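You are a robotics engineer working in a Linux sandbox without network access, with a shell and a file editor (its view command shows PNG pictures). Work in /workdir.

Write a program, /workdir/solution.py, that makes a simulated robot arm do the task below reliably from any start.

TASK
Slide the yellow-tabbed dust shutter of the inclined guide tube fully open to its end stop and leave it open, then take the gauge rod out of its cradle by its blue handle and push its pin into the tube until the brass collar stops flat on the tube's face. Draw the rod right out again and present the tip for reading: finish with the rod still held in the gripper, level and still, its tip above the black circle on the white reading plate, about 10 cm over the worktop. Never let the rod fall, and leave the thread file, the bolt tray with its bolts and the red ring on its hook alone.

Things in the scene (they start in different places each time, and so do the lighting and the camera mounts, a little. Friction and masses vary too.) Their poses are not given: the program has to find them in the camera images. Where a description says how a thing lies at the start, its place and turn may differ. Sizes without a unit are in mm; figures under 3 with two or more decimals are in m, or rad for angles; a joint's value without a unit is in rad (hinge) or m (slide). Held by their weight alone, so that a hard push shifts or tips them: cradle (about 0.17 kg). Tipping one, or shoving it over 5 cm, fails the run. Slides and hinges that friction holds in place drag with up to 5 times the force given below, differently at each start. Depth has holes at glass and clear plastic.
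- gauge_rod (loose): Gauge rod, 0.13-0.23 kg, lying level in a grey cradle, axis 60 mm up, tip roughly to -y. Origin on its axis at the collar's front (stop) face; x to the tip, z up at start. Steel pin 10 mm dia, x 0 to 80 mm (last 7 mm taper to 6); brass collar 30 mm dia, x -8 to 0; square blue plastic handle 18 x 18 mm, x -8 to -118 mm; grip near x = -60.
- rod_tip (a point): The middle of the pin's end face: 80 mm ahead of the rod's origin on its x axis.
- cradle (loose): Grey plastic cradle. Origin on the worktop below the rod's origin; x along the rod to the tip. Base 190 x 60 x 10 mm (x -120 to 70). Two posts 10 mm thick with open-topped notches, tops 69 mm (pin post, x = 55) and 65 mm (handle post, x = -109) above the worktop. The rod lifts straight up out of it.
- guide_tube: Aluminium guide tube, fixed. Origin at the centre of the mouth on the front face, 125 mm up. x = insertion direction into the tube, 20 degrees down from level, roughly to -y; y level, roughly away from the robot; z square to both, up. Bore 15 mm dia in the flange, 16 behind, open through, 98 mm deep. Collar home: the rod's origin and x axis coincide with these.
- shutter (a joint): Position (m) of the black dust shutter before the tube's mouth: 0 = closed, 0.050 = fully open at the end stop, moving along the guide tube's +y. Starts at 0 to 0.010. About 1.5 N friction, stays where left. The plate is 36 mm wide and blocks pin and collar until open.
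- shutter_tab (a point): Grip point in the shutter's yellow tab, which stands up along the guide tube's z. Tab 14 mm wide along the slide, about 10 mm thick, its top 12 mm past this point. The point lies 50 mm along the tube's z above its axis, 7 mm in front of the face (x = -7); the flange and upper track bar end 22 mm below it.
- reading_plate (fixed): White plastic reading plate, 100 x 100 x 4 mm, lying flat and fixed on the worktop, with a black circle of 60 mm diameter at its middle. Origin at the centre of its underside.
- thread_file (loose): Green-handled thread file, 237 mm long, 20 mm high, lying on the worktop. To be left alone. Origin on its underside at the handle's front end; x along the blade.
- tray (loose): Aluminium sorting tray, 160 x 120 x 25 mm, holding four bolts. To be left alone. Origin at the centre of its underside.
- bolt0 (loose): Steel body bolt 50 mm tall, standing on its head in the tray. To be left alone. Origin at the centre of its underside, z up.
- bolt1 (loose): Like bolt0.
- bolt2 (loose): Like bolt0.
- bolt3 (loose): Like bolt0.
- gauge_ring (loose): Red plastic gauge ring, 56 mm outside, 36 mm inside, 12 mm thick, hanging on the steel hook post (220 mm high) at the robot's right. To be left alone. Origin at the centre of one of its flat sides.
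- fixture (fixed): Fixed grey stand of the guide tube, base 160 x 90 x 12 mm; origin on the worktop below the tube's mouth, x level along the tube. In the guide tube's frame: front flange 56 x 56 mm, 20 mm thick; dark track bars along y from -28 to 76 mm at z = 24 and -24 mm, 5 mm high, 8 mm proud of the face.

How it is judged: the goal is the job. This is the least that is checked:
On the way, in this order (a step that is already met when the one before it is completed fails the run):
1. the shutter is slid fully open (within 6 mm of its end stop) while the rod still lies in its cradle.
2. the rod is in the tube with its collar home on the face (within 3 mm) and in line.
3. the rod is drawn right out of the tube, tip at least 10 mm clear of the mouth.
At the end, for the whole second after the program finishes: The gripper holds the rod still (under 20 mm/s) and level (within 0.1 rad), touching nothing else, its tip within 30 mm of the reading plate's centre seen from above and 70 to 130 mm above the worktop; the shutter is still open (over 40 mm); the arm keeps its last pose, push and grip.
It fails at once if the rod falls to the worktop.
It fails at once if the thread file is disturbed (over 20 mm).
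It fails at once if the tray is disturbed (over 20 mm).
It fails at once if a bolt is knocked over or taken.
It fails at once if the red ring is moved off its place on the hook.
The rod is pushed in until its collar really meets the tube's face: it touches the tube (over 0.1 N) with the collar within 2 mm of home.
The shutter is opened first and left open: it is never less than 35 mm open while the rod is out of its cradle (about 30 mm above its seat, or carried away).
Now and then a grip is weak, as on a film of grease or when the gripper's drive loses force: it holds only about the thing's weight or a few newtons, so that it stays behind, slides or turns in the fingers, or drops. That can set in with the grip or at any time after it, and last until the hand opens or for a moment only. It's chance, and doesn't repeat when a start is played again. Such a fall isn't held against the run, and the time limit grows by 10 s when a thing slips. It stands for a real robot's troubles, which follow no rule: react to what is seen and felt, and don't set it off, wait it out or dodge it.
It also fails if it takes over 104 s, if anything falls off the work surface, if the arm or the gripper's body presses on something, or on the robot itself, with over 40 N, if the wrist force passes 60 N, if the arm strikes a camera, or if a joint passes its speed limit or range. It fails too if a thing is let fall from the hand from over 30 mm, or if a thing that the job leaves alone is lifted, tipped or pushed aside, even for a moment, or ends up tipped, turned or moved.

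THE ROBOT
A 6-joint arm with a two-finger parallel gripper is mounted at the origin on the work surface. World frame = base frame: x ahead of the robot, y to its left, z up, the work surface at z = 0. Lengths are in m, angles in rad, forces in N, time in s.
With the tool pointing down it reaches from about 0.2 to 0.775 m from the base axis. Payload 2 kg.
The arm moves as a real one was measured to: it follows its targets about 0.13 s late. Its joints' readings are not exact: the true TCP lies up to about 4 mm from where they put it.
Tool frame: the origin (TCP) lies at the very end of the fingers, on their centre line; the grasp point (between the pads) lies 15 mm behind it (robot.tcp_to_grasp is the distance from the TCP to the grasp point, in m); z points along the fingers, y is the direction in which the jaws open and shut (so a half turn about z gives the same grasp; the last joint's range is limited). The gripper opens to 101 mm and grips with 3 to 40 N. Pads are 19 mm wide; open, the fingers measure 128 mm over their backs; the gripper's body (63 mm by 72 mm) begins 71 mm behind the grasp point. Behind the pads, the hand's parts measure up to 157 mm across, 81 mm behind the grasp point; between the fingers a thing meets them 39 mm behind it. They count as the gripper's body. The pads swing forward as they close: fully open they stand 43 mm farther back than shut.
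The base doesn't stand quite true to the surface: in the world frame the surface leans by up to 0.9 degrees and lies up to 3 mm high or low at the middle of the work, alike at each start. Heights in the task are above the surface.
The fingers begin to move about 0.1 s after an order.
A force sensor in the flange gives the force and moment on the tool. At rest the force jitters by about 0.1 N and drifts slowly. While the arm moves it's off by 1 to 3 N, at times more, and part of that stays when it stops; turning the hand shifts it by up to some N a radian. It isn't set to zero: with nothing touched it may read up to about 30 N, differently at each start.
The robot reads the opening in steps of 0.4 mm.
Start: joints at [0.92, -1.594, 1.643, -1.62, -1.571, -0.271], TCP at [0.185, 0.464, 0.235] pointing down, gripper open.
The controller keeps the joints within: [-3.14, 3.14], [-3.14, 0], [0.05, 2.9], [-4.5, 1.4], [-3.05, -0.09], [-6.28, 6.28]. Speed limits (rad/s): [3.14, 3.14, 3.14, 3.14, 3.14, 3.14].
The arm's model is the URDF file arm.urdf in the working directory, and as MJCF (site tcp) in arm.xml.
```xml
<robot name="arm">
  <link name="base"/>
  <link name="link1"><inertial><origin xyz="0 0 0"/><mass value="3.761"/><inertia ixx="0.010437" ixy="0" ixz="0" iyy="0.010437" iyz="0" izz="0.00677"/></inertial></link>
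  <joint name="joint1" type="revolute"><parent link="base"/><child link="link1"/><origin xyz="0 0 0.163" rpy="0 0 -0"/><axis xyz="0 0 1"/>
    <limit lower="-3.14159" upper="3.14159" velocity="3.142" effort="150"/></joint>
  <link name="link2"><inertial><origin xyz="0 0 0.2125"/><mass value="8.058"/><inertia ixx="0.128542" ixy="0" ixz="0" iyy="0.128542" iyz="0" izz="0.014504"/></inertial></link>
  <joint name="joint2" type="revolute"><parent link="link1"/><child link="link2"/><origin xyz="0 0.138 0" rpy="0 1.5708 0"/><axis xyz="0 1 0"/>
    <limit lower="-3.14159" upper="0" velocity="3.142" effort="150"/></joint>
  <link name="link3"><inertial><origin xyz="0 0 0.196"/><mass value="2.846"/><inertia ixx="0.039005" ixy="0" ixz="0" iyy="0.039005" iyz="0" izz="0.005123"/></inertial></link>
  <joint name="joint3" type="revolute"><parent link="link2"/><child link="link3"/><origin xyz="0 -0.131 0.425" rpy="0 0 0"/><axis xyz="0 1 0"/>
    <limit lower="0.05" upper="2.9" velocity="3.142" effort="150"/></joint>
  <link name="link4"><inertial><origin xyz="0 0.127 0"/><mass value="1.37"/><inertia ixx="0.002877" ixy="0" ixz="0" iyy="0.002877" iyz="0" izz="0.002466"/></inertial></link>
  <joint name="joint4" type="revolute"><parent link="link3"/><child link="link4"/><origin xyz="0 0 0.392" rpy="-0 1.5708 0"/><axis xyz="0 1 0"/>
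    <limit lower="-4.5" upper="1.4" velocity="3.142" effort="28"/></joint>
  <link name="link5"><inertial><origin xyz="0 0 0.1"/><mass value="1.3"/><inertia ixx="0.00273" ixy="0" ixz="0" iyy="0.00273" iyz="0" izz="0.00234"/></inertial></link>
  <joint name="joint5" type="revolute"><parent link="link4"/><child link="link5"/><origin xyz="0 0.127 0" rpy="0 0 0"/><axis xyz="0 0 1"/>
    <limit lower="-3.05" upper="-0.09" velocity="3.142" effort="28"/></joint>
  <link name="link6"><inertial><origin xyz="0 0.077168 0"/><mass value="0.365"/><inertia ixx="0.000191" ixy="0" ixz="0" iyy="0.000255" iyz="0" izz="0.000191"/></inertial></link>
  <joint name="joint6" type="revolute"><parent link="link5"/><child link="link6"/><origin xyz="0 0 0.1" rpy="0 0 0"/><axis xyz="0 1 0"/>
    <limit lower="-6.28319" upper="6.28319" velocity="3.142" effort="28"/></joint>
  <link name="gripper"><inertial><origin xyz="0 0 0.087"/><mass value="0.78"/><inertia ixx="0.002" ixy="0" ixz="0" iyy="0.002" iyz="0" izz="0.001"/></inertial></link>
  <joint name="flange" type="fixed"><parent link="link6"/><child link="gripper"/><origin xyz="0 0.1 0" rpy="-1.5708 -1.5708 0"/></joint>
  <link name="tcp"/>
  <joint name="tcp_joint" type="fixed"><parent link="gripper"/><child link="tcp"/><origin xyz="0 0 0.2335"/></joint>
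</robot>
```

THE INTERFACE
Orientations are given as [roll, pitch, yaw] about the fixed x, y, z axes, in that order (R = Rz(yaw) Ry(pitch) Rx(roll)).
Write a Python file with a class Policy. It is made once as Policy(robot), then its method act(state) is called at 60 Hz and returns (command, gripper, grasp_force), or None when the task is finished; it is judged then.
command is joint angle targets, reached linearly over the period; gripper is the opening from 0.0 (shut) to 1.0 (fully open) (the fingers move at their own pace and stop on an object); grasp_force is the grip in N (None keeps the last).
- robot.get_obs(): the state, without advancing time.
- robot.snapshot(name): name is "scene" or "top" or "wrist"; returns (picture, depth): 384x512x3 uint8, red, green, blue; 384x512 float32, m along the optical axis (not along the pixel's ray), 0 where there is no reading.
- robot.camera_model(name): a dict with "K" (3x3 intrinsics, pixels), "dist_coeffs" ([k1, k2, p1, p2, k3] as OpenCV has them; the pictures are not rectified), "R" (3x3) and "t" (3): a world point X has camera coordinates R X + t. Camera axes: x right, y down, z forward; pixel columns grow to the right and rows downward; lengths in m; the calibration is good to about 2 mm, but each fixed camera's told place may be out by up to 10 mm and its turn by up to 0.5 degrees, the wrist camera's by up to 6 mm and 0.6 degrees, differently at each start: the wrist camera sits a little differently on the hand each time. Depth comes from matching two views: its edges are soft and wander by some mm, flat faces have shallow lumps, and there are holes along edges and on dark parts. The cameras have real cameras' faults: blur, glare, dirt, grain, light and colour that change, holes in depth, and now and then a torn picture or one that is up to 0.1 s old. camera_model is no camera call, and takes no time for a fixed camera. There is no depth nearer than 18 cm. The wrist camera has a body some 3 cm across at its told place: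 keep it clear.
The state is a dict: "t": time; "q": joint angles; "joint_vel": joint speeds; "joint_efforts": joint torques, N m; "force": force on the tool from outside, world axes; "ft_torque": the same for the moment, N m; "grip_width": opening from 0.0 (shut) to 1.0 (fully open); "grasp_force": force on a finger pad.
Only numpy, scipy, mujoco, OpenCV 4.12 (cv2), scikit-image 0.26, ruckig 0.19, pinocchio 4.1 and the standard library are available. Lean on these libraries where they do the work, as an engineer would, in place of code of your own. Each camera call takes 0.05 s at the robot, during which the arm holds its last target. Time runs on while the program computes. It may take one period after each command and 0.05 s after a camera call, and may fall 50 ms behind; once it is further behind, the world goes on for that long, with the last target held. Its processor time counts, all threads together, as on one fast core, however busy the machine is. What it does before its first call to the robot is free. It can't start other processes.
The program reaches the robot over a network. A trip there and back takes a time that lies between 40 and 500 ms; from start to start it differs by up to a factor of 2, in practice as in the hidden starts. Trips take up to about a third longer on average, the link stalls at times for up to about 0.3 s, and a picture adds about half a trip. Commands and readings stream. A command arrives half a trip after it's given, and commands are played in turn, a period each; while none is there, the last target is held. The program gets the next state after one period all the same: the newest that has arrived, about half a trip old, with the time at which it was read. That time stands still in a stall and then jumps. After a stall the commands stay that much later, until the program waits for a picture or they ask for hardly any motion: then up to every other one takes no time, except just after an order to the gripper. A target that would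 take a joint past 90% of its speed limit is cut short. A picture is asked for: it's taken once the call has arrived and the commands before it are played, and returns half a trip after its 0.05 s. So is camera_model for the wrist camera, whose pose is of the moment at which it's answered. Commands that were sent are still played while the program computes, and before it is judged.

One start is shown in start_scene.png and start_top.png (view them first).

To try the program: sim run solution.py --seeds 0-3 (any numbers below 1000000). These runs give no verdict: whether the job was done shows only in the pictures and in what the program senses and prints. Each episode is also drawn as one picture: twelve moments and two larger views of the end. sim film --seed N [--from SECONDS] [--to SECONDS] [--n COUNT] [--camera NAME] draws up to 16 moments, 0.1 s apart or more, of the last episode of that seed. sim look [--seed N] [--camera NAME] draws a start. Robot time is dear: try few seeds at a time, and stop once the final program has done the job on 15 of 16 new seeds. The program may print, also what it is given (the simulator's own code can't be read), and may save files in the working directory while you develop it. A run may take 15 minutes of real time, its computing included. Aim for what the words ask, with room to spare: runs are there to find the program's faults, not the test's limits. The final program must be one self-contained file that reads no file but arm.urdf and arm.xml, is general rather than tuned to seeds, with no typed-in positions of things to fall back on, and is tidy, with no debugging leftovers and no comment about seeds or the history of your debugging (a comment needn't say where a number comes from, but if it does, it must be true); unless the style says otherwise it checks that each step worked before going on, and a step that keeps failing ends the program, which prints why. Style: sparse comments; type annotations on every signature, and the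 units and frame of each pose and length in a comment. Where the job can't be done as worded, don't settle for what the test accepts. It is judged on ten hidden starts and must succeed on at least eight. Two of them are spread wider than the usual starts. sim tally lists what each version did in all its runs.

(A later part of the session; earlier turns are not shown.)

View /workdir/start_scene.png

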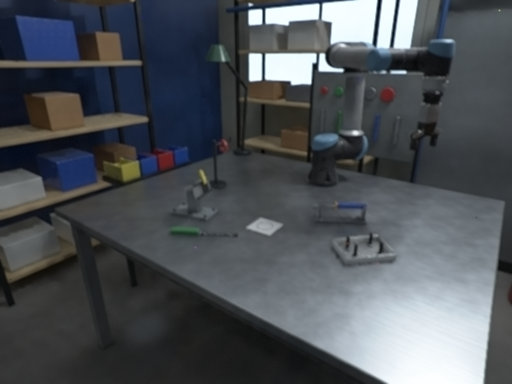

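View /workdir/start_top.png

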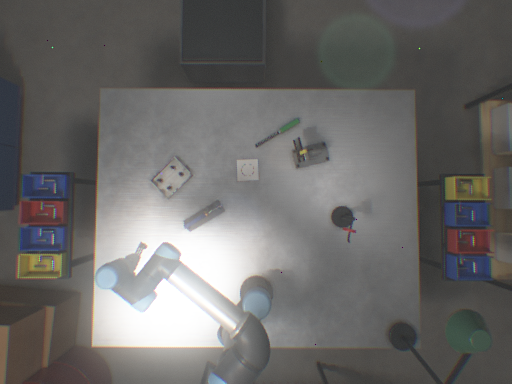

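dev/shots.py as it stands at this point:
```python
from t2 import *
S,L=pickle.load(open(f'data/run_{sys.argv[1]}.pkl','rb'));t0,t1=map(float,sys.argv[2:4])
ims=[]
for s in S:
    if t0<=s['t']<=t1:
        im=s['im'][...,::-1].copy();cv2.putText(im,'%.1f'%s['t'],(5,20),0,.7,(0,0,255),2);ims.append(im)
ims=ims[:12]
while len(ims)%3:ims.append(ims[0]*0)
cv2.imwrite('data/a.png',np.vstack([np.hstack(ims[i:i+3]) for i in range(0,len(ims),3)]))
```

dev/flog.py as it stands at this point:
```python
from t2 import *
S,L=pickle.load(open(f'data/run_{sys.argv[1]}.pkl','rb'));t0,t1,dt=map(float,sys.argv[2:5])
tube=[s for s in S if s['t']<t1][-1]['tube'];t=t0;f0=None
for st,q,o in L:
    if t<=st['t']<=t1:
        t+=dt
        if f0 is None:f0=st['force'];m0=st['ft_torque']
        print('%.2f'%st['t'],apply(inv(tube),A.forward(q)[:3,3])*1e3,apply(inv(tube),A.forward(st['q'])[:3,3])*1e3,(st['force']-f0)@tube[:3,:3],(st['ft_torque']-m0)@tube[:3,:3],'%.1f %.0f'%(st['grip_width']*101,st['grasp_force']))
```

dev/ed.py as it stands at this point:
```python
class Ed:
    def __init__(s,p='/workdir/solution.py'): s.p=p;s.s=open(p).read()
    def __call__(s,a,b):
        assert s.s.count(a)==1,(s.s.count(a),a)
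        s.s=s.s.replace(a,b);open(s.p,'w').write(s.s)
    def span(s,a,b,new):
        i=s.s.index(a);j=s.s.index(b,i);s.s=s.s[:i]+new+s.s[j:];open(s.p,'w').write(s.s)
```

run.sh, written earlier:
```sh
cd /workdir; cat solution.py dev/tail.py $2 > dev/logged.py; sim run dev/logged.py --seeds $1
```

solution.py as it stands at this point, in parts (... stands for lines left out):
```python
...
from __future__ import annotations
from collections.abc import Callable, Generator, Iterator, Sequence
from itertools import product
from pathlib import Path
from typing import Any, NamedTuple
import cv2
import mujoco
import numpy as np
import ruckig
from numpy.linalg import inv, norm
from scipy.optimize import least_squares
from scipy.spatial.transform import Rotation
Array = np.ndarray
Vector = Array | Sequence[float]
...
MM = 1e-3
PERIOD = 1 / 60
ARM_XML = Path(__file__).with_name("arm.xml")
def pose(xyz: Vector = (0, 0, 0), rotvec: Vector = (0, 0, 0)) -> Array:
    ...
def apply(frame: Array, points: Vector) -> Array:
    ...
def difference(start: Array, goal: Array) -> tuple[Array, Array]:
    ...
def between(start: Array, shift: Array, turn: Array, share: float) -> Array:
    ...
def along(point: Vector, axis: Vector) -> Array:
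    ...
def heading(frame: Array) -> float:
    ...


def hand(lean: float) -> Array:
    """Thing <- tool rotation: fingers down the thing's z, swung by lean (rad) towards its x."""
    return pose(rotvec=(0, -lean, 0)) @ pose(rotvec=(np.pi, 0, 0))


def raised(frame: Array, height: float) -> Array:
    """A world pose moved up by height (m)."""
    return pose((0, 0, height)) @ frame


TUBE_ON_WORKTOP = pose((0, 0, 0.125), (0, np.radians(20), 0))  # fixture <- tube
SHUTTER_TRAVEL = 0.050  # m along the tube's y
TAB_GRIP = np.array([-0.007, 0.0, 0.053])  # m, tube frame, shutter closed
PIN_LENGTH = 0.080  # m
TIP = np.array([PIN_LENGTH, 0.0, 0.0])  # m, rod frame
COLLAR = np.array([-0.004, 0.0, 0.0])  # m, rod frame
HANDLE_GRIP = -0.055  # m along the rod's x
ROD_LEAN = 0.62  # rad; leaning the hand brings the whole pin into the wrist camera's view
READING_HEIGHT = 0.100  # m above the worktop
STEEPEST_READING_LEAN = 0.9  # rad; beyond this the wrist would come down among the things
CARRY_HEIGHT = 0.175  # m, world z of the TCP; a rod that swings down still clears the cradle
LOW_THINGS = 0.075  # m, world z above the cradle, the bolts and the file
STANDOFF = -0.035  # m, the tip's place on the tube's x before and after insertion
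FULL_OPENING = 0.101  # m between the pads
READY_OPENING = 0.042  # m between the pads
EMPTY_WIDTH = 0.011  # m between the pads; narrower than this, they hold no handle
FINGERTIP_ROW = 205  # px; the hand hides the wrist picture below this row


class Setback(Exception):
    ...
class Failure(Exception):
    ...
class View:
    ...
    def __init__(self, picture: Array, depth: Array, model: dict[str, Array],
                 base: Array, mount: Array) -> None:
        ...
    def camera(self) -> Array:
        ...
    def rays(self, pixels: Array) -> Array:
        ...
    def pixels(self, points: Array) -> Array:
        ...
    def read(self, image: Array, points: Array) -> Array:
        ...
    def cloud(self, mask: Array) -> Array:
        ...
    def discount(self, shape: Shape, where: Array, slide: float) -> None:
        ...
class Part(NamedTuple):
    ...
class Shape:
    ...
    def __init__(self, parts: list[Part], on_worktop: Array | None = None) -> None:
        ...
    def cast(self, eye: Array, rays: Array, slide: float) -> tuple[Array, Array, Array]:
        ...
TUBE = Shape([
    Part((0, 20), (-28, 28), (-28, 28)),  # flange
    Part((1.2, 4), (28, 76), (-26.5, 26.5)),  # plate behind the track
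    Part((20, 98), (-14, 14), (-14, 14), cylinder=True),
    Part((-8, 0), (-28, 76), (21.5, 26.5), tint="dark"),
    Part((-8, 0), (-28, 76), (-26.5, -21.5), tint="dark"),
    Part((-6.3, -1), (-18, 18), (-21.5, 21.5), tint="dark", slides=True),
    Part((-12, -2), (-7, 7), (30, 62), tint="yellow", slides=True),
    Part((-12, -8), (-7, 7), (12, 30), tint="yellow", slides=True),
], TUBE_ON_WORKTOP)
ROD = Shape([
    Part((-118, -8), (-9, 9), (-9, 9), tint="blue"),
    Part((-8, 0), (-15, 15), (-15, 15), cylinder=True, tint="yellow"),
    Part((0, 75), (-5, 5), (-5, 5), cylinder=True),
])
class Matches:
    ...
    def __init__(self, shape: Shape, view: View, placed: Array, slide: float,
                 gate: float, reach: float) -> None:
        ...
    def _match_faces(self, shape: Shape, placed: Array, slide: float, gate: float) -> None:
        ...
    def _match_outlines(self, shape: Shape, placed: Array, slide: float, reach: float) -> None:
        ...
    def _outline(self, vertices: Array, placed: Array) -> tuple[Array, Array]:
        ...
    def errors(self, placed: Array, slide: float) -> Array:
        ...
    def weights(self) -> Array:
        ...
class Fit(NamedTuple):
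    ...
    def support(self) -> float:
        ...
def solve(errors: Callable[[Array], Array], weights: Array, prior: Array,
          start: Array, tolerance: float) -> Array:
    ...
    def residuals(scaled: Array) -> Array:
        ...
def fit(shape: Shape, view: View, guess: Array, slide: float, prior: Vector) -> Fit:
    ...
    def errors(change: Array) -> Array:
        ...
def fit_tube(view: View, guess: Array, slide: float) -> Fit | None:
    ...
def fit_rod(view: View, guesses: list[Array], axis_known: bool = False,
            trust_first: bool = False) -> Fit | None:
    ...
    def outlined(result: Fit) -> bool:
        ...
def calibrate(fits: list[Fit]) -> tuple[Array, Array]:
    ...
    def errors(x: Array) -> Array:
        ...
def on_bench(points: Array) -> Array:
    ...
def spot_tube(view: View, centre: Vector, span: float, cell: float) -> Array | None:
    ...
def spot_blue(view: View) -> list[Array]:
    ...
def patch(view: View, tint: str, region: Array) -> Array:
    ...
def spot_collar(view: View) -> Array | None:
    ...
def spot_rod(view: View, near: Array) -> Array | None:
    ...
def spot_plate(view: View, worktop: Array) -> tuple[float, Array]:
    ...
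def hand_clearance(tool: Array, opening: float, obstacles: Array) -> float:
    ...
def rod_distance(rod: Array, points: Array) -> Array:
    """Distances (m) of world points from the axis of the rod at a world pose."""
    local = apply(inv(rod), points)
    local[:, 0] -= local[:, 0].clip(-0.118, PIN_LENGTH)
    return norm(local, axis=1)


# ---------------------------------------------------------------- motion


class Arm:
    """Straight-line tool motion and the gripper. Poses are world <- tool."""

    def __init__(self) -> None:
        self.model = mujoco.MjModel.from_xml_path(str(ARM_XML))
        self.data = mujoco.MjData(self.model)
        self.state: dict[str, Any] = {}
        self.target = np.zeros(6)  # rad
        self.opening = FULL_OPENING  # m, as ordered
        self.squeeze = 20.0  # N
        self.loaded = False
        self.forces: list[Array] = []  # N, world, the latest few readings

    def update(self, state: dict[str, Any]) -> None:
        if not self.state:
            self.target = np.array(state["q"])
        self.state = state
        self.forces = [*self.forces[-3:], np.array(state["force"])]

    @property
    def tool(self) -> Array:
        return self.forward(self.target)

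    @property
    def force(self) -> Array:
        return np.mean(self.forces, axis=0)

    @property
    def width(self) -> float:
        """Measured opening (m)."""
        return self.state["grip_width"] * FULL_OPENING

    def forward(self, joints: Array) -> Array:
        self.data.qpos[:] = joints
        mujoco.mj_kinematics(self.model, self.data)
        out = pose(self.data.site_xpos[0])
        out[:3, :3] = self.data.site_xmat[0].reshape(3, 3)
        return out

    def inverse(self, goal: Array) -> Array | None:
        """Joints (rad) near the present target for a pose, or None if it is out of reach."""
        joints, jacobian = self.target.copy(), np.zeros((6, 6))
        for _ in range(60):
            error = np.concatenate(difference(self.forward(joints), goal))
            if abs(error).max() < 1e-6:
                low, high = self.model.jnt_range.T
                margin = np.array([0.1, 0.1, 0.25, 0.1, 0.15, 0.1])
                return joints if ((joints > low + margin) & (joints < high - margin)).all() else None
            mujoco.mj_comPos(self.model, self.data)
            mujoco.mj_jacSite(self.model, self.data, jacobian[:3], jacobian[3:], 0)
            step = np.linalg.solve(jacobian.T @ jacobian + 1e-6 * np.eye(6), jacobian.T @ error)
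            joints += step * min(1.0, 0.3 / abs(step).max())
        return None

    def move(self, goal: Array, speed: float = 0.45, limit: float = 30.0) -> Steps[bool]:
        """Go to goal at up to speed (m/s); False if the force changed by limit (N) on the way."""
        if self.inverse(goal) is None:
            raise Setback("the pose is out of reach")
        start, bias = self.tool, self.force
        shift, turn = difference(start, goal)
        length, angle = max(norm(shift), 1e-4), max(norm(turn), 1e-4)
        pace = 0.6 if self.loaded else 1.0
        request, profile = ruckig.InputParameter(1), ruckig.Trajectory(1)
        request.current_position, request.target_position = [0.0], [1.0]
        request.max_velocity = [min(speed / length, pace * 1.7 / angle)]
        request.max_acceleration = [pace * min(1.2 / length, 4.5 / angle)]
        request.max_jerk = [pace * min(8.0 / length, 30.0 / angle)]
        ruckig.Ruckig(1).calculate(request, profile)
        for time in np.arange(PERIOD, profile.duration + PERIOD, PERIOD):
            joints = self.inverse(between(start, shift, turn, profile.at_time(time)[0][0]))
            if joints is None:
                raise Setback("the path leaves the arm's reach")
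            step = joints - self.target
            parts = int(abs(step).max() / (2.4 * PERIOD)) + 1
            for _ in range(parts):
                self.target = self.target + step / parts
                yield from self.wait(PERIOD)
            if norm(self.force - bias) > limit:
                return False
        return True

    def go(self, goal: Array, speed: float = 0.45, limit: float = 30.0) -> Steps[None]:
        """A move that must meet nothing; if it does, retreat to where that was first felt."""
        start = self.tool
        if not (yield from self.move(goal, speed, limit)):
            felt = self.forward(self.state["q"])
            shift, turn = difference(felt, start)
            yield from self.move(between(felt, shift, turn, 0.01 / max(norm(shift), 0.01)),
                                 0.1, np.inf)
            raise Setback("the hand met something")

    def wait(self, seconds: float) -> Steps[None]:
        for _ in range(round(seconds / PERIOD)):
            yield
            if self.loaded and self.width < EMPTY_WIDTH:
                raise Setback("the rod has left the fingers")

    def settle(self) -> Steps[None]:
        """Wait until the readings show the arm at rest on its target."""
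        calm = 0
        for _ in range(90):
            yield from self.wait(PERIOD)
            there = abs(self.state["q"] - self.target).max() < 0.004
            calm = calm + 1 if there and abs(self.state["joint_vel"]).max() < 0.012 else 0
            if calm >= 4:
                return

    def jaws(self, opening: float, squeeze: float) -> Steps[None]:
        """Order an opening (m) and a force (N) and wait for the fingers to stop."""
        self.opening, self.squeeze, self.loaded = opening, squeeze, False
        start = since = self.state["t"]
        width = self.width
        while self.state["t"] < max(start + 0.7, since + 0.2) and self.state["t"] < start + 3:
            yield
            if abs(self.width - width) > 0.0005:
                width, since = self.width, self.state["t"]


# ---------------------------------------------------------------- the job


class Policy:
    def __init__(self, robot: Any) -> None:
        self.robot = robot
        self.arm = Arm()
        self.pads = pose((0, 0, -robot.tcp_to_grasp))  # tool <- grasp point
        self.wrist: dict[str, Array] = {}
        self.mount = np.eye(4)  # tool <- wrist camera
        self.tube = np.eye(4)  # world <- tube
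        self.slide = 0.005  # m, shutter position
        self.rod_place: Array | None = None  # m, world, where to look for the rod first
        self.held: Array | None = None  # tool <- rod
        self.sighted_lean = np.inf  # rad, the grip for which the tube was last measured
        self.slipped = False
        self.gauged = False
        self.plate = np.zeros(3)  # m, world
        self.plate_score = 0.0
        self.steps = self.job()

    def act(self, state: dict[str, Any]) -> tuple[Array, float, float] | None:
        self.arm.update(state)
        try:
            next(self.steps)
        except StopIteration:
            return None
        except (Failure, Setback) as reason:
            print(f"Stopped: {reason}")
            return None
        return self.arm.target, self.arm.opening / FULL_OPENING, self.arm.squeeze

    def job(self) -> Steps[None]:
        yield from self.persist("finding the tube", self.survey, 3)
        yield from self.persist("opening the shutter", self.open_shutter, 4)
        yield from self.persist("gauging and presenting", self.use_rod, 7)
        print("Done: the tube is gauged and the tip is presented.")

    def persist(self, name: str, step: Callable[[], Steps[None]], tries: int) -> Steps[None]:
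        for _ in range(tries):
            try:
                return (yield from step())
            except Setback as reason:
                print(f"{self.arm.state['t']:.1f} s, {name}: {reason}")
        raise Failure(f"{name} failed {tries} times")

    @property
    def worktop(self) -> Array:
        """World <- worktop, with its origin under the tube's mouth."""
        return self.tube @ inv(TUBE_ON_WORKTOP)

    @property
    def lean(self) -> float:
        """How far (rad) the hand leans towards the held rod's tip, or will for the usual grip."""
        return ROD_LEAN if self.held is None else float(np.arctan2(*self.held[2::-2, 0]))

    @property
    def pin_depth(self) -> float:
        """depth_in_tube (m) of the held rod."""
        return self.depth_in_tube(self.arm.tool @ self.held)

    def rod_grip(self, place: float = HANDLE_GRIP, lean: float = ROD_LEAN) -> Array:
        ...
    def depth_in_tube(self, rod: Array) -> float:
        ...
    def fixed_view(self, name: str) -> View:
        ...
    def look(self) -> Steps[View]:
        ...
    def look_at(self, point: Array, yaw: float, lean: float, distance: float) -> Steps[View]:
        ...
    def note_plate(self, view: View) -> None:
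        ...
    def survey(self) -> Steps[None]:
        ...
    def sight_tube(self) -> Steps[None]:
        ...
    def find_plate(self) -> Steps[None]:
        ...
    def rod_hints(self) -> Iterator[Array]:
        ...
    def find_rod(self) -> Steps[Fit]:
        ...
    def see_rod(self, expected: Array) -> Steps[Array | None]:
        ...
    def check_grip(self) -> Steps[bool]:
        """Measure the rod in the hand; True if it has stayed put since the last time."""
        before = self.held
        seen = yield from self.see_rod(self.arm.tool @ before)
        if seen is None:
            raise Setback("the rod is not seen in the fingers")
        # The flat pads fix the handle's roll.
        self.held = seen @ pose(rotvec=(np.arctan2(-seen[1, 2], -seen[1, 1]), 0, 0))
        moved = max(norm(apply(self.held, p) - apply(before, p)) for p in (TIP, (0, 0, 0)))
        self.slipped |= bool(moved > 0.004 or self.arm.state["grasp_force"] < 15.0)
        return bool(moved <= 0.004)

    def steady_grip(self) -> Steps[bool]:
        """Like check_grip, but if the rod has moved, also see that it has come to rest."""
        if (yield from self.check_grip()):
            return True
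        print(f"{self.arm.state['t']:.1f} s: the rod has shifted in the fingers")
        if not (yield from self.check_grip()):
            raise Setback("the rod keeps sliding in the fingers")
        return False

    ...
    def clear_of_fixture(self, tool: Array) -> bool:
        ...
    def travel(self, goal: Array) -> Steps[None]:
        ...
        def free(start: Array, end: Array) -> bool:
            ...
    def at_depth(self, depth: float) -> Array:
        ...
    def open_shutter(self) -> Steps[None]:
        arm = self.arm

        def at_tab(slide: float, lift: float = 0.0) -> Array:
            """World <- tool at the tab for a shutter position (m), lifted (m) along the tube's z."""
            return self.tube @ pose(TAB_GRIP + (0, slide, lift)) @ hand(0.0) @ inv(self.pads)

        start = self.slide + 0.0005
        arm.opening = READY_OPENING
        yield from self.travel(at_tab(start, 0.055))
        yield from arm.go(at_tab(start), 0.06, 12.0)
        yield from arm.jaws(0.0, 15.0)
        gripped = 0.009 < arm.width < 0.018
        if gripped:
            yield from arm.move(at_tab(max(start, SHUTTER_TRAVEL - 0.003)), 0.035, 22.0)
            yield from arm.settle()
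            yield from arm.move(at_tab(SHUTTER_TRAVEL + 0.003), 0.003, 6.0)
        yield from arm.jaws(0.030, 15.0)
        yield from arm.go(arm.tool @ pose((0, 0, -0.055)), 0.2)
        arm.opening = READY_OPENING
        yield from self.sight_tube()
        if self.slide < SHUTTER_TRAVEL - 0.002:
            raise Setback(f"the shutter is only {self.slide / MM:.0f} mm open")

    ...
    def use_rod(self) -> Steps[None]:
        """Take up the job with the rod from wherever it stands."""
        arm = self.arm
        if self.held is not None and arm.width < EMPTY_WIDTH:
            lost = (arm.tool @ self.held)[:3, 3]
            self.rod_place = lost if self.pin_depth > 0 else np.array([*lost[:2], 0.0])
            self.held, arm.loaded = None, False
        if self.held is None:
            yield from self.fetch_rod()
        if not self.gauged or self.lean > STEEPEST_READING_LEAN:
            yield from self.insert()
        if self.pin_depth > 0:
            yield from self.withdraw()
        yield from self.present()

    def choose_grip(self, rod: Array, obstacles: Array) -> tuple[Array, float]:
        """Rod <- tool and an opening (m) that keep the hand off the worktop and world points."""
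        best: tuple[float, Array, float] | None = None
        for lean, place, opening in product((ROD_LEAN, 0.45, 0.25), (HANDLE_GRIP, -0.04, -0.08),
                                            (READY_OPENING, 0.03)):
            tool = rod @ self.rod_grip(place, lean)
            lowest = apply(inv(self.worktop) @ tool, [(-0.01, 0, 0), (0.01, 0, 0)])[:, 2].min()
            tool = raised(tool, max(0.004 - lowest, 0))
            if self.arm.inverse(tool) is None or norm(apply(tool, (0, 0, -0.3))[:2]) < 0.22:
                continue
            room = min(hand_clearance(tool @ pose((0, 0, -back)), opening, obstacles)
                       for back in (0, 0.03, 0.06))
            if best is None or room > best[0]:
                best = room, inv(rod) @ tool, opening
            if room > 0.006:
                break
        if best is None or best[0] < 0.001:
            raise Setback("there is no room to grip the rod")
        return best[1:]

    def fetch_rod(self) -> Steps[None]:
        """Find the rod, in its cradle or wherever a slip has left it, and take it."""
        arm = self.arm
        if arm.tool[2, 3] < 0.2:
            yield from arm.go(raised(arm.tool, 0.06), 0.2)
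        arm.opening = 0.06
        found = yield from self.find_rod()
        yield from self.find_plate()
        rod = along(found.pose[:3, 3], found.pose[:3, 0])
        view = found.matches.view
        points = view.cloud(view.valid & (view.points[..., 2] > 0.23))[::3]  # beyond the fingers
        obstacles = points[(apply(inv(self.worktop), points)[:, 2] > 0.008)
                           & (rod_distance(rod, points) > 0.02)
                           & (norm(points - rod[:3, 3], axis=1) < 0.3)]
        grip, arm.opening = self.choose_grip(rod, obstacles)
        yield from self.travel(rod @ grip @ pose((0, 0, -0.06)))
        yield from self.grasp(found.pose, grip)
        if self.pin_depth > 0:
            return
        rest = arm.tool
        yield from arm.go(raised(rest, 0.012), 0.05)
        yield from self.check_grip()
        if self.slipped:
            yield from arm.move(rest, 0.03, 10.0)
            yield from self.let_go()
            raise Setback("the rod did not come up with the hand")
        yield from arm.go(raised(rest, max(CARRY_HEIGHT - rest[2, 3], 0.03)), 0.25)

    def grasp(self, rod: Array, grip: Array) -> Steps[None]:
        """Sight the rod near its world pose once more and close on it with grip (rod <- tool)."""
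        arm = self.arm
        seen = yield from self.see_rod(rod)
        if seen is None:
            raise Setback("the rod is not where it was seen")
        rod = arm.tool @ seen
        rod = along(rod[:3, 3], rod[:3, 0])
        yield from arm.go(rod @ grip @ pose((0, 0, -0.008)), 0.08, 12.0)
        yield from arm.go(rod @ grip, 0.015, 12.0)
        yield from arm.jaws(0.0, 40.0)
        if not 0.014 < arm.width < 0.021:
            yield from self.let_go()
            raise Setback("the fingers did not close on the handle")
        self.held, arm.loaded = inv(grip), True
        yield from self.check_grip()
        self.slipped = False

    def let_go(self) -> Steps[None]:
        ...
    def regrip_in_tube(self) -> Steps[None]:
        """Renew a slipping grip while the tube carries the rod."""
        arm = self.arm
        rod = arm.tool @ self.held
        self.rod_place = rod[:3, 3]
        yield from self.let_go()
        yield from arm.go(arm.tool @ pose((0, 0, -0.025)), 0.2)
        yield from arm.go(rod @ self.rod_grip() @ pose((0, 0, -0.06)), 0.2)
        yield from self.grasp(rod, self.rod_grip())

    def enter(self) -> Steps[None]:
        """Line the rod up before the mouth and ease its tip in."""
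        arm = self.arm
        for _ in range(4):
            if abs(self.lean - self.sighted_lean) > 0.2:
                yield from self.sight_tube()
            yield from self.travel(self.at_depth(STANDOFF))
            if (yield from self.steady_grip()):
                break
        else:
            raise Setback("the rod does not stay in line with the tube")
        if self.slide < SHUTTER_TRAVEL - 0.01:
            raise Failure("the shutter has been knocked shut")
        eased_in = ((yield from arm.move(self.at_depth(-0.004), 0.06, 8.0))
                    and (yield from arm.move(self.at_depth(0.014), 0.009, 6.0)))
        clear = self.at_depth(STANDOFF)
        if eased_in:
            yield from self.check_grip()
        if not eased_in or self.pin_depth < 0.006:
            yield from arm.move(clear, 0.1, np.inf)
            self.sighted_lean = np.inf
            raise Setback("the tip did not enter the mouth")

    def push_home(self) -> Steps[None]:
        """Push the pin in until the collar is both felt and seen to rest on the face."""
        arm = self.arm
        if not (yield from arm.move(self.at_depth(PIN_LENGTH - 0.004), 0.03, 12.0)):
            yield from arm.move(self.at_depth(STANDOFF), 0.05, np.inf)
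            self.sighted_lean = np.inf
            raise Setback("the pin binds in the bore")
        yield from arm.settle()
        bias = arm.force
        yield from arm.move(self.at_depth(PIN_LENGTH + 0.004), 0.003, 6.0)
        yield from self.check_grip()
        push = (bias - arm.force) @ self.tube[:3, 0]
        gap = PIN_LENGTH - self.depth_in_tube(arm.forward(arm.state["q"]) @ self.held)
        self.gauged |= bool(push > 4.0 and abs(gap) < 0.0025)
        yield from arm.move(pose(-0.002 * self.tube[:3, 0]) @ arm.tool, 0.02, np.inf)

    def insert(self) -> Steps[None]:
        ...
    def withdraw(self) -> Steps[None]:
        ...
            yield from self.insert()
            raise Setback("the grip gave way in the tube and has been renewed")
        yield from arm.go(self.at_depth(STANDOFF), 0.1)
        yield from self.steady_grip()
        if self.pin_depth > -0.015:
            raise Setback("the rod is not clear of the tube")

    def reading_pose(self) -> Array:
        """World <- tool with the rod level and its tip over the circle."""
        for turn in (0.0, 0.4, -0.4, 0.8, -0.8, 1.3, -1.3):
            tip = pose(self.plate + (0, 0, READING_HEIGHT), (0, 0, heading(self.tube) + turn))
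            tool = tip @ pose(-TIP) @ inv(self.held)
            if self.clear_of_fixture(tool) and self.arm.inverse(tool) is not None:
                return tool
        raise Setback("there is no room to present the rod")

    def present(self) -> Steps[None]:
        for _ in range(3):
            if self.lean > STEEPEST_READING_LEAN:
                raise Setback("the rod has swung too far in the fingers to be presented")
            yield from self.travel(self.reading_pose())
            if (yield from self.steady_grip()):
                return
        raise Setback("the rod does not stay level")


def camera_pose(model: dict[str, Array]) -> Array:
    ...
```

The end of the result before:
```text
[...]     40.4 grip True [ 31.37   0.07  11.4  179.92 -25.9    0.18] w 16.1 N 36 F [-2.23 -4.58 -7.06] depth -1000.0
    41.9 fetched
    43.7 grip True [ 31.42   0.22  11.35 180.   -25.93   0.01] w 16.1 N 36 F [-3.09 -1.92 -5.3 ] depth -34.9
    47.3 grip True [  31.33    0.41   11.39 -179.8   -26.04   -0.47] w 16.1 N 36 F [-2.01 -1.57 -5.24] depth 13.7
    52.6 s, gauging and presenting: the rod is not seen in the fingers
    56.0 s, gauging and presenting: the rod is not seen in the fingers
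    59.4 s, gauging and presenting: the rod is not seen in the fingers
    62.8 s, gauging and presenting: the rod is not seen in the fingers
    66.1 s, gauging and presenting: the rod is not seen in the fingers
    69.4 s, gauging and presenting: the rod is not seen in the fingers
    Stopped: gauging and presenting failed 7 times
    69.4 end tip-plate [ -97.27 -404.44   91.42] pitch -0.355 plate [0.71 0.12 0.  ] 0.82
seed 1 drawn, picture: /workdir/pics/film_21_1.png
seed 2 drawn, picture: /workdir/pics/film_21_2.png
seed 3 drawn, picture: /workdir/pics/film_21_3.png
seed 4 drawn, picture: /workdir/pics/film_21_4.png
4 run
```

```bash
cd /workdir; python dev/shots.py 26042 31 52; python dev/flog.py 26042 36 40.5 .15
```

View /workdir/data/a.png

```text
36.12 [-216.1  -116.24 -150.69] [-216.15 -116.26 -150.67] [0. 0. 0.] [0. 0. 0.] 42.2 0
36.15 [-215.81 -116.19 -150.87] [-216.13 -116.26 -150.68] [ 0.09 -0.16  0.06] [ 0.    0.01 -0.01] 42.2 0
36.31 [-207.22 -114.64 -156.27] [-216.15 -116.25 -150.68] [ 0.14 -0.01 -0.12] [ 0.01  0.   -0.01] 42.2 0
36.45 [-198.29 -113.03 -161.88] [-215.99 -116.21 -150.73] [ 0.18 -0.06  0.48] [ 0.    0.01 -0.01] 42.2 0
36.61 [-187.12 -111.03 -168.89] [-211.47 -115.29 -153.62] [-0.75 -0.87  0.56] [ 0.01  0.   -0.  ] 42.2 0
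36.75 [-178.2  -109.42 -174.5 ] [-203.16 -113.83 -158.85] [ 0.18 -0.34 -0.29] [ 0.    0.01 -0.01] 42.2 0
36.90 [-172.61 -108.42 -178.01] [-193.25 -112.07 -165.07] [-0.18 -0.64  0.5 ] [ 0.02  0.   -0.  ] 42.2 0
37.05 [-171.89 -108.3  -178.47] [-183.21 -110.25 -171.34] [ 0.44 -0.59  0.16] [0.02 0.01 0.01] 42.2 0
37.21 [-170.02 -107.98 -179.68] [-174.65 -108.86 -176.74] [-0.25  0.17 -0.6 ] [0.02 0.01 0.  ] 42.2 0
37.35 [-168.15 -107.67 -180.89] [-172.6  -108.45 -178.01] [-0.61  0.06  0.53] [0.02 0.   0.01] 42.2 0
37.50 [-166.28 -107.36 -182.09] [-171.01 -108.15 -179.03] [-0.44  0.66 -0.12] [0.03 0.01 0.01] 42.2 0
37.66 [-165.94 -107.3  -182.31] [-169.07 -107.82 -180.28] [ 0.18  0.33 -0.03] [0.02 0.01 0.01] 42.2 0
37.81 [-165.94 -107.3  -182.31] [-167.25 -107.52 -181.51] [-0.45 -0.38  0.12] [0.03 0.01 0.  ] 42.2 0
37.96 [-165.94 -107.3  -182.31] [-166.11 -107.36 -182.21] [ 0.01 -0.26 -0.82] [0.03 0.02 0.  ] 38.9 0
38.10 [-165.94 -107.3  -182.31] [-165.95 -107.32 -182.3 ] [-0.28 -0.94 -0.65] [0.02 0.01 0.  ] 20.9 0
38.25 [-165.94 -107.3  -182.31] [-165.93 -107.09 -182.01] [-0.3  -0.25  2.48] [ 0.16 -0.52  0.1 ] 16.1 36
38.41 [-165.94 -107.3  -182.31] [-165.95 -107.17 -182.15] [-0.1  -0.06  0.55] [ 0.14 -0.24  0.13] 17.2 18
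38.56 [-165.94 -107.3  -182.31] [-165.94 -107.17 -182.15] [0.46 0.24 0.63] [ 0.14 -0.25  0.12] 17.2 18
39.10 [-165.95 -107.3  -182.28] [-165.97 -107.16 -182.16] [0.46 0.02 1.05] [ 0.14 -0.25  0.12] 17.2 18
39.12 [-165.98 -107.3  -182.21] [-165.91 -107.18 -182.17] [0.16 0.32 0.81] [ 0.15 -0.25  0.12] 17.2 18
39.14 [-166.03 -107.3  -182.09] [-165.94 -107.16 -182.14] [ 0.31 -0.02  0.83] [ 0.15 -0.24  0.12] 17.2 18
39.16 [-166.11 -107.29 -181.87] [-165.97 -107.17 -182.14] [0.24 0.06 0.52] [ 0.15 -0.25  0.13] 17.2 18
39.31 [-168.25 -107.19 -176.16] [-165.91 -107.2  -182.17] [0.38 0.12 0.88] [ 0.15 -0.25  0.12] 17.2 18
39.46 [-170.1  -107.1  -171.24] [-165.96 -107.23 -182.12] [ 0.61  0.12 -0.55] [ 0.09 -0.02  0.09] 17.2 18
39.60 [-170.16 -107.1  -171.08] [-166.69 -107.43 -180.23] [ 1.01 -0.39 -1.88] [-0.01  0.17 -0.02] 17.2 17
39.76 [-170.16 -107.1  -171.08] [-169.03 -107.27 -174.32] [ 0.91 -0.77 -1.98] [-0.07  0.44 -0.04] 15.8 43
39.90 [-170.16 -107.1  -171.08] [-170.05 -107.17 -171.65] [ 1.03 -0.66 -2.76] [-0.08  0.45 -0.04] 15.8 43
40.46 [-170.15 -107.1  -171.1 ] [-170.15 -107.26 -171.31] [ 1.23 -0.26 -2.54] [-0.08  0.47 -0.03] 15.8 43
40.48 [-170.13 -107.1  -171.17] [-170.18 -107.25 -171.3 ] [ 1.   -0.33 -2.79] [-0.08  0.47 -0.04] 15.8 43
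40.49 [-170.08 -107.1  -171.3 ] [-170.19 -107.23 -171.3 ] [ 1.23 -0.38 -2.77] [-0.08  0.47 -0.04] 15.8 43
```

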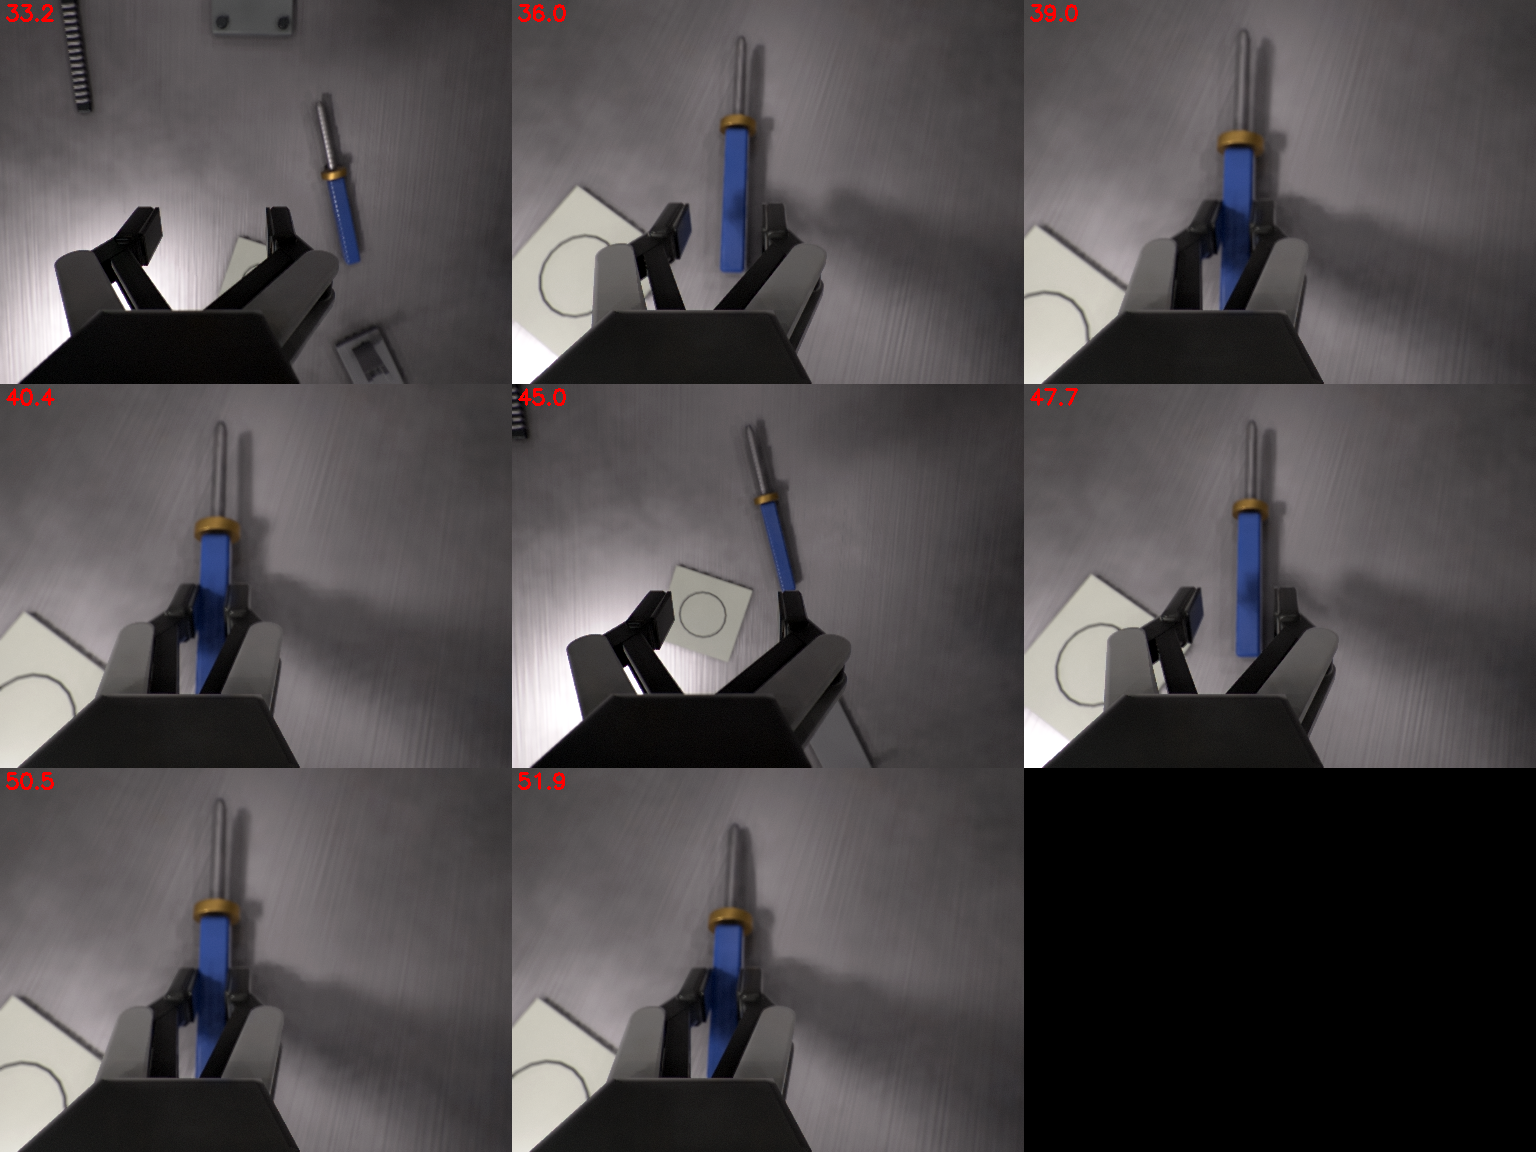

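```bash
cd /workdir/dev; python - <<'E'
from ed import Ed
rep=Ed()
rep('''        for lean, place, opening in product((ROD_LEAN, 0.45, 0.25), (HANDLE_GRIP, -0.04, -0.08),
                                            (READY_OPENING, 0.03)):
''','''        # Off the worktop only the fingertips get a hold, so grip nearer the centre of mass.
        lying = apply(inv(self.worktop), rod[:3, 3])[2] < 0.03
        places = (-0.036, HANDLE_GRIP, -0.075) if lying else (HANDLE_GRIP, -0.04, -0.075)
        for lean, place, opening in product((ROD_LEAN, 0.45, 0.25), places, (READY_OPENING, 0.03)):
''')
rep("max(0.004 - lowest, 0)","max(0.003 - lowest, 0)")
rep.span('''        grip, arm.opening = self.choose_grip''','''    def grasp(self''','''        grip, arm.opening = self.choose_grip(rod, obstacles)
        ready = rod @ grip @ BACK_OFF
        yield from self.travel(ready)
        for _ in range(2):
            yield from self.grasp(found.pose, grip)
            if self.pin_depth > 0:
                return
            rest = arm.tool
            yield from arm.go(raised(rest, 0.012), 0.05)
            yield from self.check_grip()
            if not self.slipped:
                yield from arm.go(raised(rest, max(CARRY_HEIGHT - rest[2, 3], 0.03)), 0.25)
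                return
            self.report("the rod does not come up with the hand; setting it down")
            yield from arm.move(rest, 0.03, 10.0)
            yield from self.let_go()
            yield from arm.go(ready, 0.2)
        raise Setback("the rod cannot be lifted")

''')
rep('''STANDOFF =''','''BACK_OFF = pose((0, 0, -0.06))  # tool <- tool drawn back from a grip
STANDOFF =''')
rep('''        self.held, arm.loaded = inv(grip), True
        yield from self.check_grip()
        self.slipped = False
''','''        self.held, self.slipped, arm.loaded = inv(grip), False, True
        seen = yield from self.see_rod(arm.tool @ self.held)
        if seen is not None:
            self.held = square_to_pads(seen)
''')
rep('''        # The flat pads fix the handle's roll.
        self.held = seen @ pose(rotvec=(np.arctan2(-seen[1, 2], -seen[1, 1]), 0, 0))
''','''        self.held = square_to_pads(seen)
''')
rep('''def raised(frame''','''def square_to_pads(held: Array) -> Array:
    """Tool <- rod, rolled about the rod's axis so that its handle lies flat on the pads."""
    return held @ pose(rotvec=(np.arctan2(-held[1, 2], -held[1, 1]), 0, 0))


def raised(frame''')
rep('''self.arm.state["grasp_force"] < 15.0)''','''self.arm.weak)''')
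rep('''    def forward(self''','''    @property
    def weak(self) -> bool:
        """Whether the pads press far less than ordered."""
        return self.state["grasp_force"] < 0.3 * self.squeeze

    def forward(self''')
rep('''        print(f"{self.arm.state['t']:.1f} s: the rod has shifted in the fingers")''','''        self.report("the rod has shifted in the fingers")''')
rep('''                print(f"{self.arm.state['t']:.1f} s, {name}: {reason}")
        raise Failure(f"{name} failed {tries} times")
''','''                self.report(f"{name}: {reason}")
        raise Failure(f"{name} failed {tries} times")

    def report(self, message: str) -> None:
        print(f"{self.arm.state['t']:.1f} s: {message}")
''')
rep('''    @property
    def pin_depth''','''    @property
    def needs_regrip(self) -> bool:
        return self.lean > STEEPEST_READING_LEAN or self.arm.weak

    @property
    def pin_depth''')
rep('''        if not self.gauged or self.lean > STEEPEST_READING_LEAN:
            yield from self.insert()
        if self.pin_depth > 0:
            yield from self.withdraw()
        yield from self.present()
''','''        self.slipped |= self.needs_regrip
        if not self.gauged or self.needs_regrip or self.pin_depth > 0:
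            yield from self.insert()
            yield from self.withdraw()
        yield from self.present()
''')
rep('''            if self.lean > STEEPEST_READING_LEAN:
                raise Setback("the rod has swung too far in the fingers to be presented")
            yield from self.travel(self.reading_pose())
            if (yield from self.steady_grip()):
''','''            if self.needs_regrip:
                raise Setback("the grip is not fit for presenting the rod")
            yield from self.travel(self.reading_pose())
            if (yield from self.steady_grip()) and not self.needs_regrip:
''')
rep('''        yield from arm.go(rod @ self.rod_grip() @ pose((0, 0, -0.06)), 0.2)
''','''        yield from arm.go(rod @ self.rod_grip() @ BACK_OFF, 0.2)
        self.tube, self.sighted_lean = self.usual_tube, ROD_LEAN
''')
rep('''        self.slide = 0.005''','''        self.usual_tube = np.eye(4)  # world <- tube, as measured for the usual grip
        self.slide = 0.005''')
rep('''        yield from self.sight_tube()
        if self.slide < SHUTTER_TRAVEL - 0.002''','''        yield from self.sight_tube()
        self.usual_tube = self.tube
        if self.slide < SHUTTER_TRAVEL - 0.002''')
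rep.span('''    def push_home(self)''','''    def reading_pose''','''    def slide_in(self) -> Steps[None]:
        """Bring the collar to just short of the face."""
        arm = self.arm
        if not (yield from arm.move(self.at_depth(PIN_LENGTH - 0.004), 0.03, 12.0)):
            yield from arm.move(self.at_depth(STANDOFF), 0.05, np.inf)
            self.sighted_lean = np.inf
            raise Setback("the pin binds in the bore")

    def press_collar(self) -> Steps[Array | None]:
        """Creep on until the face pushes back: the world <- tool there, or None if it does not."""
        arm = self.arm
        yield from arm.settle()
        bias = arm.force
        yield from arm.move(self.at_depth(PIN_LENGTH + 0.004), 0.003, 6.0)
        yield from arm.wait(0.5)
        push = (bias - arm.force) @ self.tube[:3, 0]
        return arm.forward(arm.state["q"]) if push > 4.0 else None

    def insert(self) -> Steps[None]:
        """Seat the collar and come half way out again with a grip that has been seen to hold."""
        if self.pin_depth < 0.006:
            yield from self.enter()
        for _ in range(4):
            yield from self.slide_in()
            if self.slipped:
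                yield from self.regrip_in_tube()
                yield from self.slide_in()
            stop = None if self.gauged else (yield from self.press_collar())
            yield from self.arm.go(self.at_depth(0.048), 0.06, 35.0)
            if (yield from self.check_grip()) and stop is not None:
                self.gauged = abs(self.depth_in_tube(stop @ self.held) - PIN_LENGTH) < 0.0025
            if self.gauged and not self.slipped:
                return
            self.report("the grip gives way" if self.slipped else "the collar was not felt home")
        raise Setback("the collar cannot be seated")

    def withdraw(self) -> Steps[None]:
        yield from self.arm.go(self.at_depth(STANDOFF), 0.1)
        yield from self.steady_grip()
        if self.pin_depth > -0.015:
            raise Setback("the rod is not clear of the tube")

''')
E
sed -i "s/^MODES=.*/MODES={'2289':('in','weak')}/" inj.py
bash run.sh 2-4 dev/inj.py
```

```text
seed 2: ran (56.13 s, 2.04 s of it while the program computed)
  peaks (forces smoothed over 0.04 s; joint_speed as a share of its limit): {'wrist_N': 20.04, 'joint_speed': 0.73}
  printed:
    tag 2289
    mode in weak
    8.1 tube [ 473.08 -203.82  120.25    0.8    20.85 -101.34] 6.0 mount [  90.94   23.82 -173.8 ] plate 0.84
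    18.2 sight [ 0.39  0.54  0.09 -0.03 -0.17  0.09] slide 50.2
    21.1 rod [474.34 263.36  58.25   0.     0.69 -74.53]
    21.1 choice [-46.28   0.   -12.21 180.   -35.52   0.  ] 0.042
    27.2 grip True [  44.92    0.06   17.27 -179.98  -35.26   -0.04] w 16.9 N 35 F [ 5.6  -3.67 -9.1 ] depth -1000.0
    28.6 fetched
    30.6 grip True [ 45.    -0.09  17.32 179.9  -35.26   0.18] w 16.9 N 35 F [ 4.36 -3.57 -8.93] depth -35.0
    34.5 grip True [ 45.06  -0.08  17.26 179.88 -35.2    0.2 ] w 16.9 N 35 F [ 4.12 -3.13 -8.72] depth 13.8
    35.2 INJECT
    41.0 grip True [ 43.39  -0.14  18.38 179.9  -35.18   0.18] w 18.0 N 3 F [ 4.77 -3.23 -8.7 ] depth 47.5
    41.0 s: the grip gives way
    49.9 grip True [  45.33    0.49   17.53 -179.95  -35.48   -0.09] w 16.9 N 35 F [ 4.54 -3.65 -9.11] depth 47.8
    51.8 grip True [ 45.4    0.47  17.66 179.82 -35.09   0.31] w 16.9 N 35 F [ 4.75 -3.83 -9.17] depth -34.7
    54.2 grip True [ 45.49   0.22  17.78 179.5  -35.03   0.88] w 16.9 N 35 F [ 4.93 -3.86 -8.23] depth -1000.0
    Done: the tube is gauged and the tip is presented.
    54.2 end tip-plate [ -0.42  -0.05 100.02] pitch 0.001 plate [ 0.52  0.09 -0.  ] 0.84
seed 3: ran (67.16 s, 2.54 s of it while the program computed)
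  peaks (forces smoothed over 0.04 s; joint_speed as a share of its limit): {'wrist_N': 21.62, 'joint_speed': 0.68}
  printed:
    tag 26042
    mode mid drop
    8.4 tube [ 571.37 -202.24  121.64    0.85   20.74  -86.98] 0.9 mount [  86.07   23.68 -171.23] plate 0.84
    18.7 sight [ 0.43  0.32  0.17 -0.01 -0.16  0.46] slide 49.9
    21.4 rod [382.05 243.85  57.12   0.     0.58 -60.52]
    21.4 choice [-46.28   0.   -12.21 180.   -35.52   0.  ] 0.042
    27.7 grip True [ 45.18  -0.05  17.96 179.91 -34.8    0.16] w 16.9 N 35 F [ 3.44  1.6  -0.74] depth -1000.0
    29.2 fetched
    30.1 INJECT
    31.1 s: gauging and presenting: the rod has left the fingers
    40.3 rod [665.75  24.95  14.16   0.    -2.54 -65.37]
    40.3 choice [-26.88   0.    -3.08 180.   -35.52   0.  ] 0.042
    47.1 grip True [ 24.09  -0.09  13.79 179.71 -35.3    0.49] w 16.5 N 36 F [ 2.55  1.71 -0.5 ] depth -1000.0
    48.7 fetched
    50.3 grip True [ 23.75   0.29  13.28 179.96 -35.42   0.06] w 16.5 N 36 F [ 2.45  1.13 -0.67] depth -35.6
    54.0 grip True [ 23.96   0.02  13.6  179.83 -35.24   0.29] w 16.5 N 36 F [ 2.49  0.89 -0.37] depth 14.1
    60.6 grip True [ 23.96   0.37  13.53 179.85 -35.21   0.26] w 16.5 N 36 F [ 2.89  1.39 -0.55] depth 48.1
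    62.7 grip True [ 23.75   0.    13.37 179.94 -35.42   0.11] w 16.5 N 36 F [ 3.15  0.85 -0.06] depth -35.1
    65.2 grip True [ 23.92  -0.41  13.58 179.56 -35.33   0.76] w 16.5 N 36 F [2.7  0.44 0.19] depth -1000.0
    Done: the tube is gauged and the tip is presented.
    65.2 end tip-plate [ -0.32  -0.27 100.05] pitch 0.002 plate [0.54 0.12 0.  ] 0.84
seed 4: ran (60.11 s, 1.94 s of it while the program computed)
  peaks (forces smoothed over 0.04 s; joint_speed as a share of its limit): {'wrist_N': 20.07, 'joint_speed': 0.68}
  printed:
    tag 67422
    mode mid drop
    8.3 tube [ 624.1  -205.68  122.4     0.54   21.01 -101.08] 5.9 mount [  86.08   24.7  -179.25] plate 0.64
    18.2 sight [ 0.22  0.65 -0.01  0.07 -0.24  0.41] slide 50.0
    20.5 rod [542.81 180.02  58.73  -0.     0.83 -74.22]
    20.5 choice [-46.28   0.   -12.21 180.   -35.52   0.  ] 0.042
    26.7 grip True [  45.21    0.51   17.31 -179.8   -35.42   -0.34] w 16.9 N 35 F [-2.57 -3.55 -7.23] depth -1000.0
    28.0 fetched
    28.7 INJECT
    29.7 s: gauging and presenting: the rod has left the fingers
    33.6 rod [625.59   7.6   13.3    0.    -2.6  -57.18]
    33.6 choice [-29.07  -0.    -4.59 180.   -25.78   0.  ] 0.042
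    40.4 grip True [ 28.48  -0.09   8.61 179.76 -25.72   0.56] w 16.1 N 36 F [-2.15 -4.61 -7.08] depth -1000.0
    41.9 fetched
    43.7 grip True [ 28.54   0.23   8.68 179.94 -25.7    0.13] w 16.1 N 36 F [-3.11 -1.94 -5.26] depth -34.8
    47.3 grip True [  28.46    0.31    8.66 -179.94  -25.81   -0.15] w 16.1 N 36 F [-2.02 -1.57 -5.23] depth 13.6
    53.7 grip True [  28.47    0.23    8.65 -179.93  -25.8    -0.16] w 16.1 N 36 F [-1.86 -1.63 -5.35] depth 48.2
    55.7 grip True [  28.52    0.36    8.72 -179.98  -25.65   -0.05] w 16.1 N 36 F [-1.9  -1.44 -4.95] depth -34.8
    58.2 grip True [ 28.51   0.32   8.73 179.87 -25.75   0.3 ] w 16.1 N 36 F [-1.77 -1.83 -6.05] depth -1000.0
    Done: the tube is gauged and the tip is presented.
    58.2 end tip-plate [-0.39  0.08 99.85] pitch -0.002 plate [0.71 0.12 0.  ] 0.82
seed 2 drawn, picture: /workdir/pics/film_24_2.png
seed 3 drawn, picture: /workdir/pics/film_24_3.png
seed 4 drawn, picture: /workdir/pics/film_24_4.png
3 run
```

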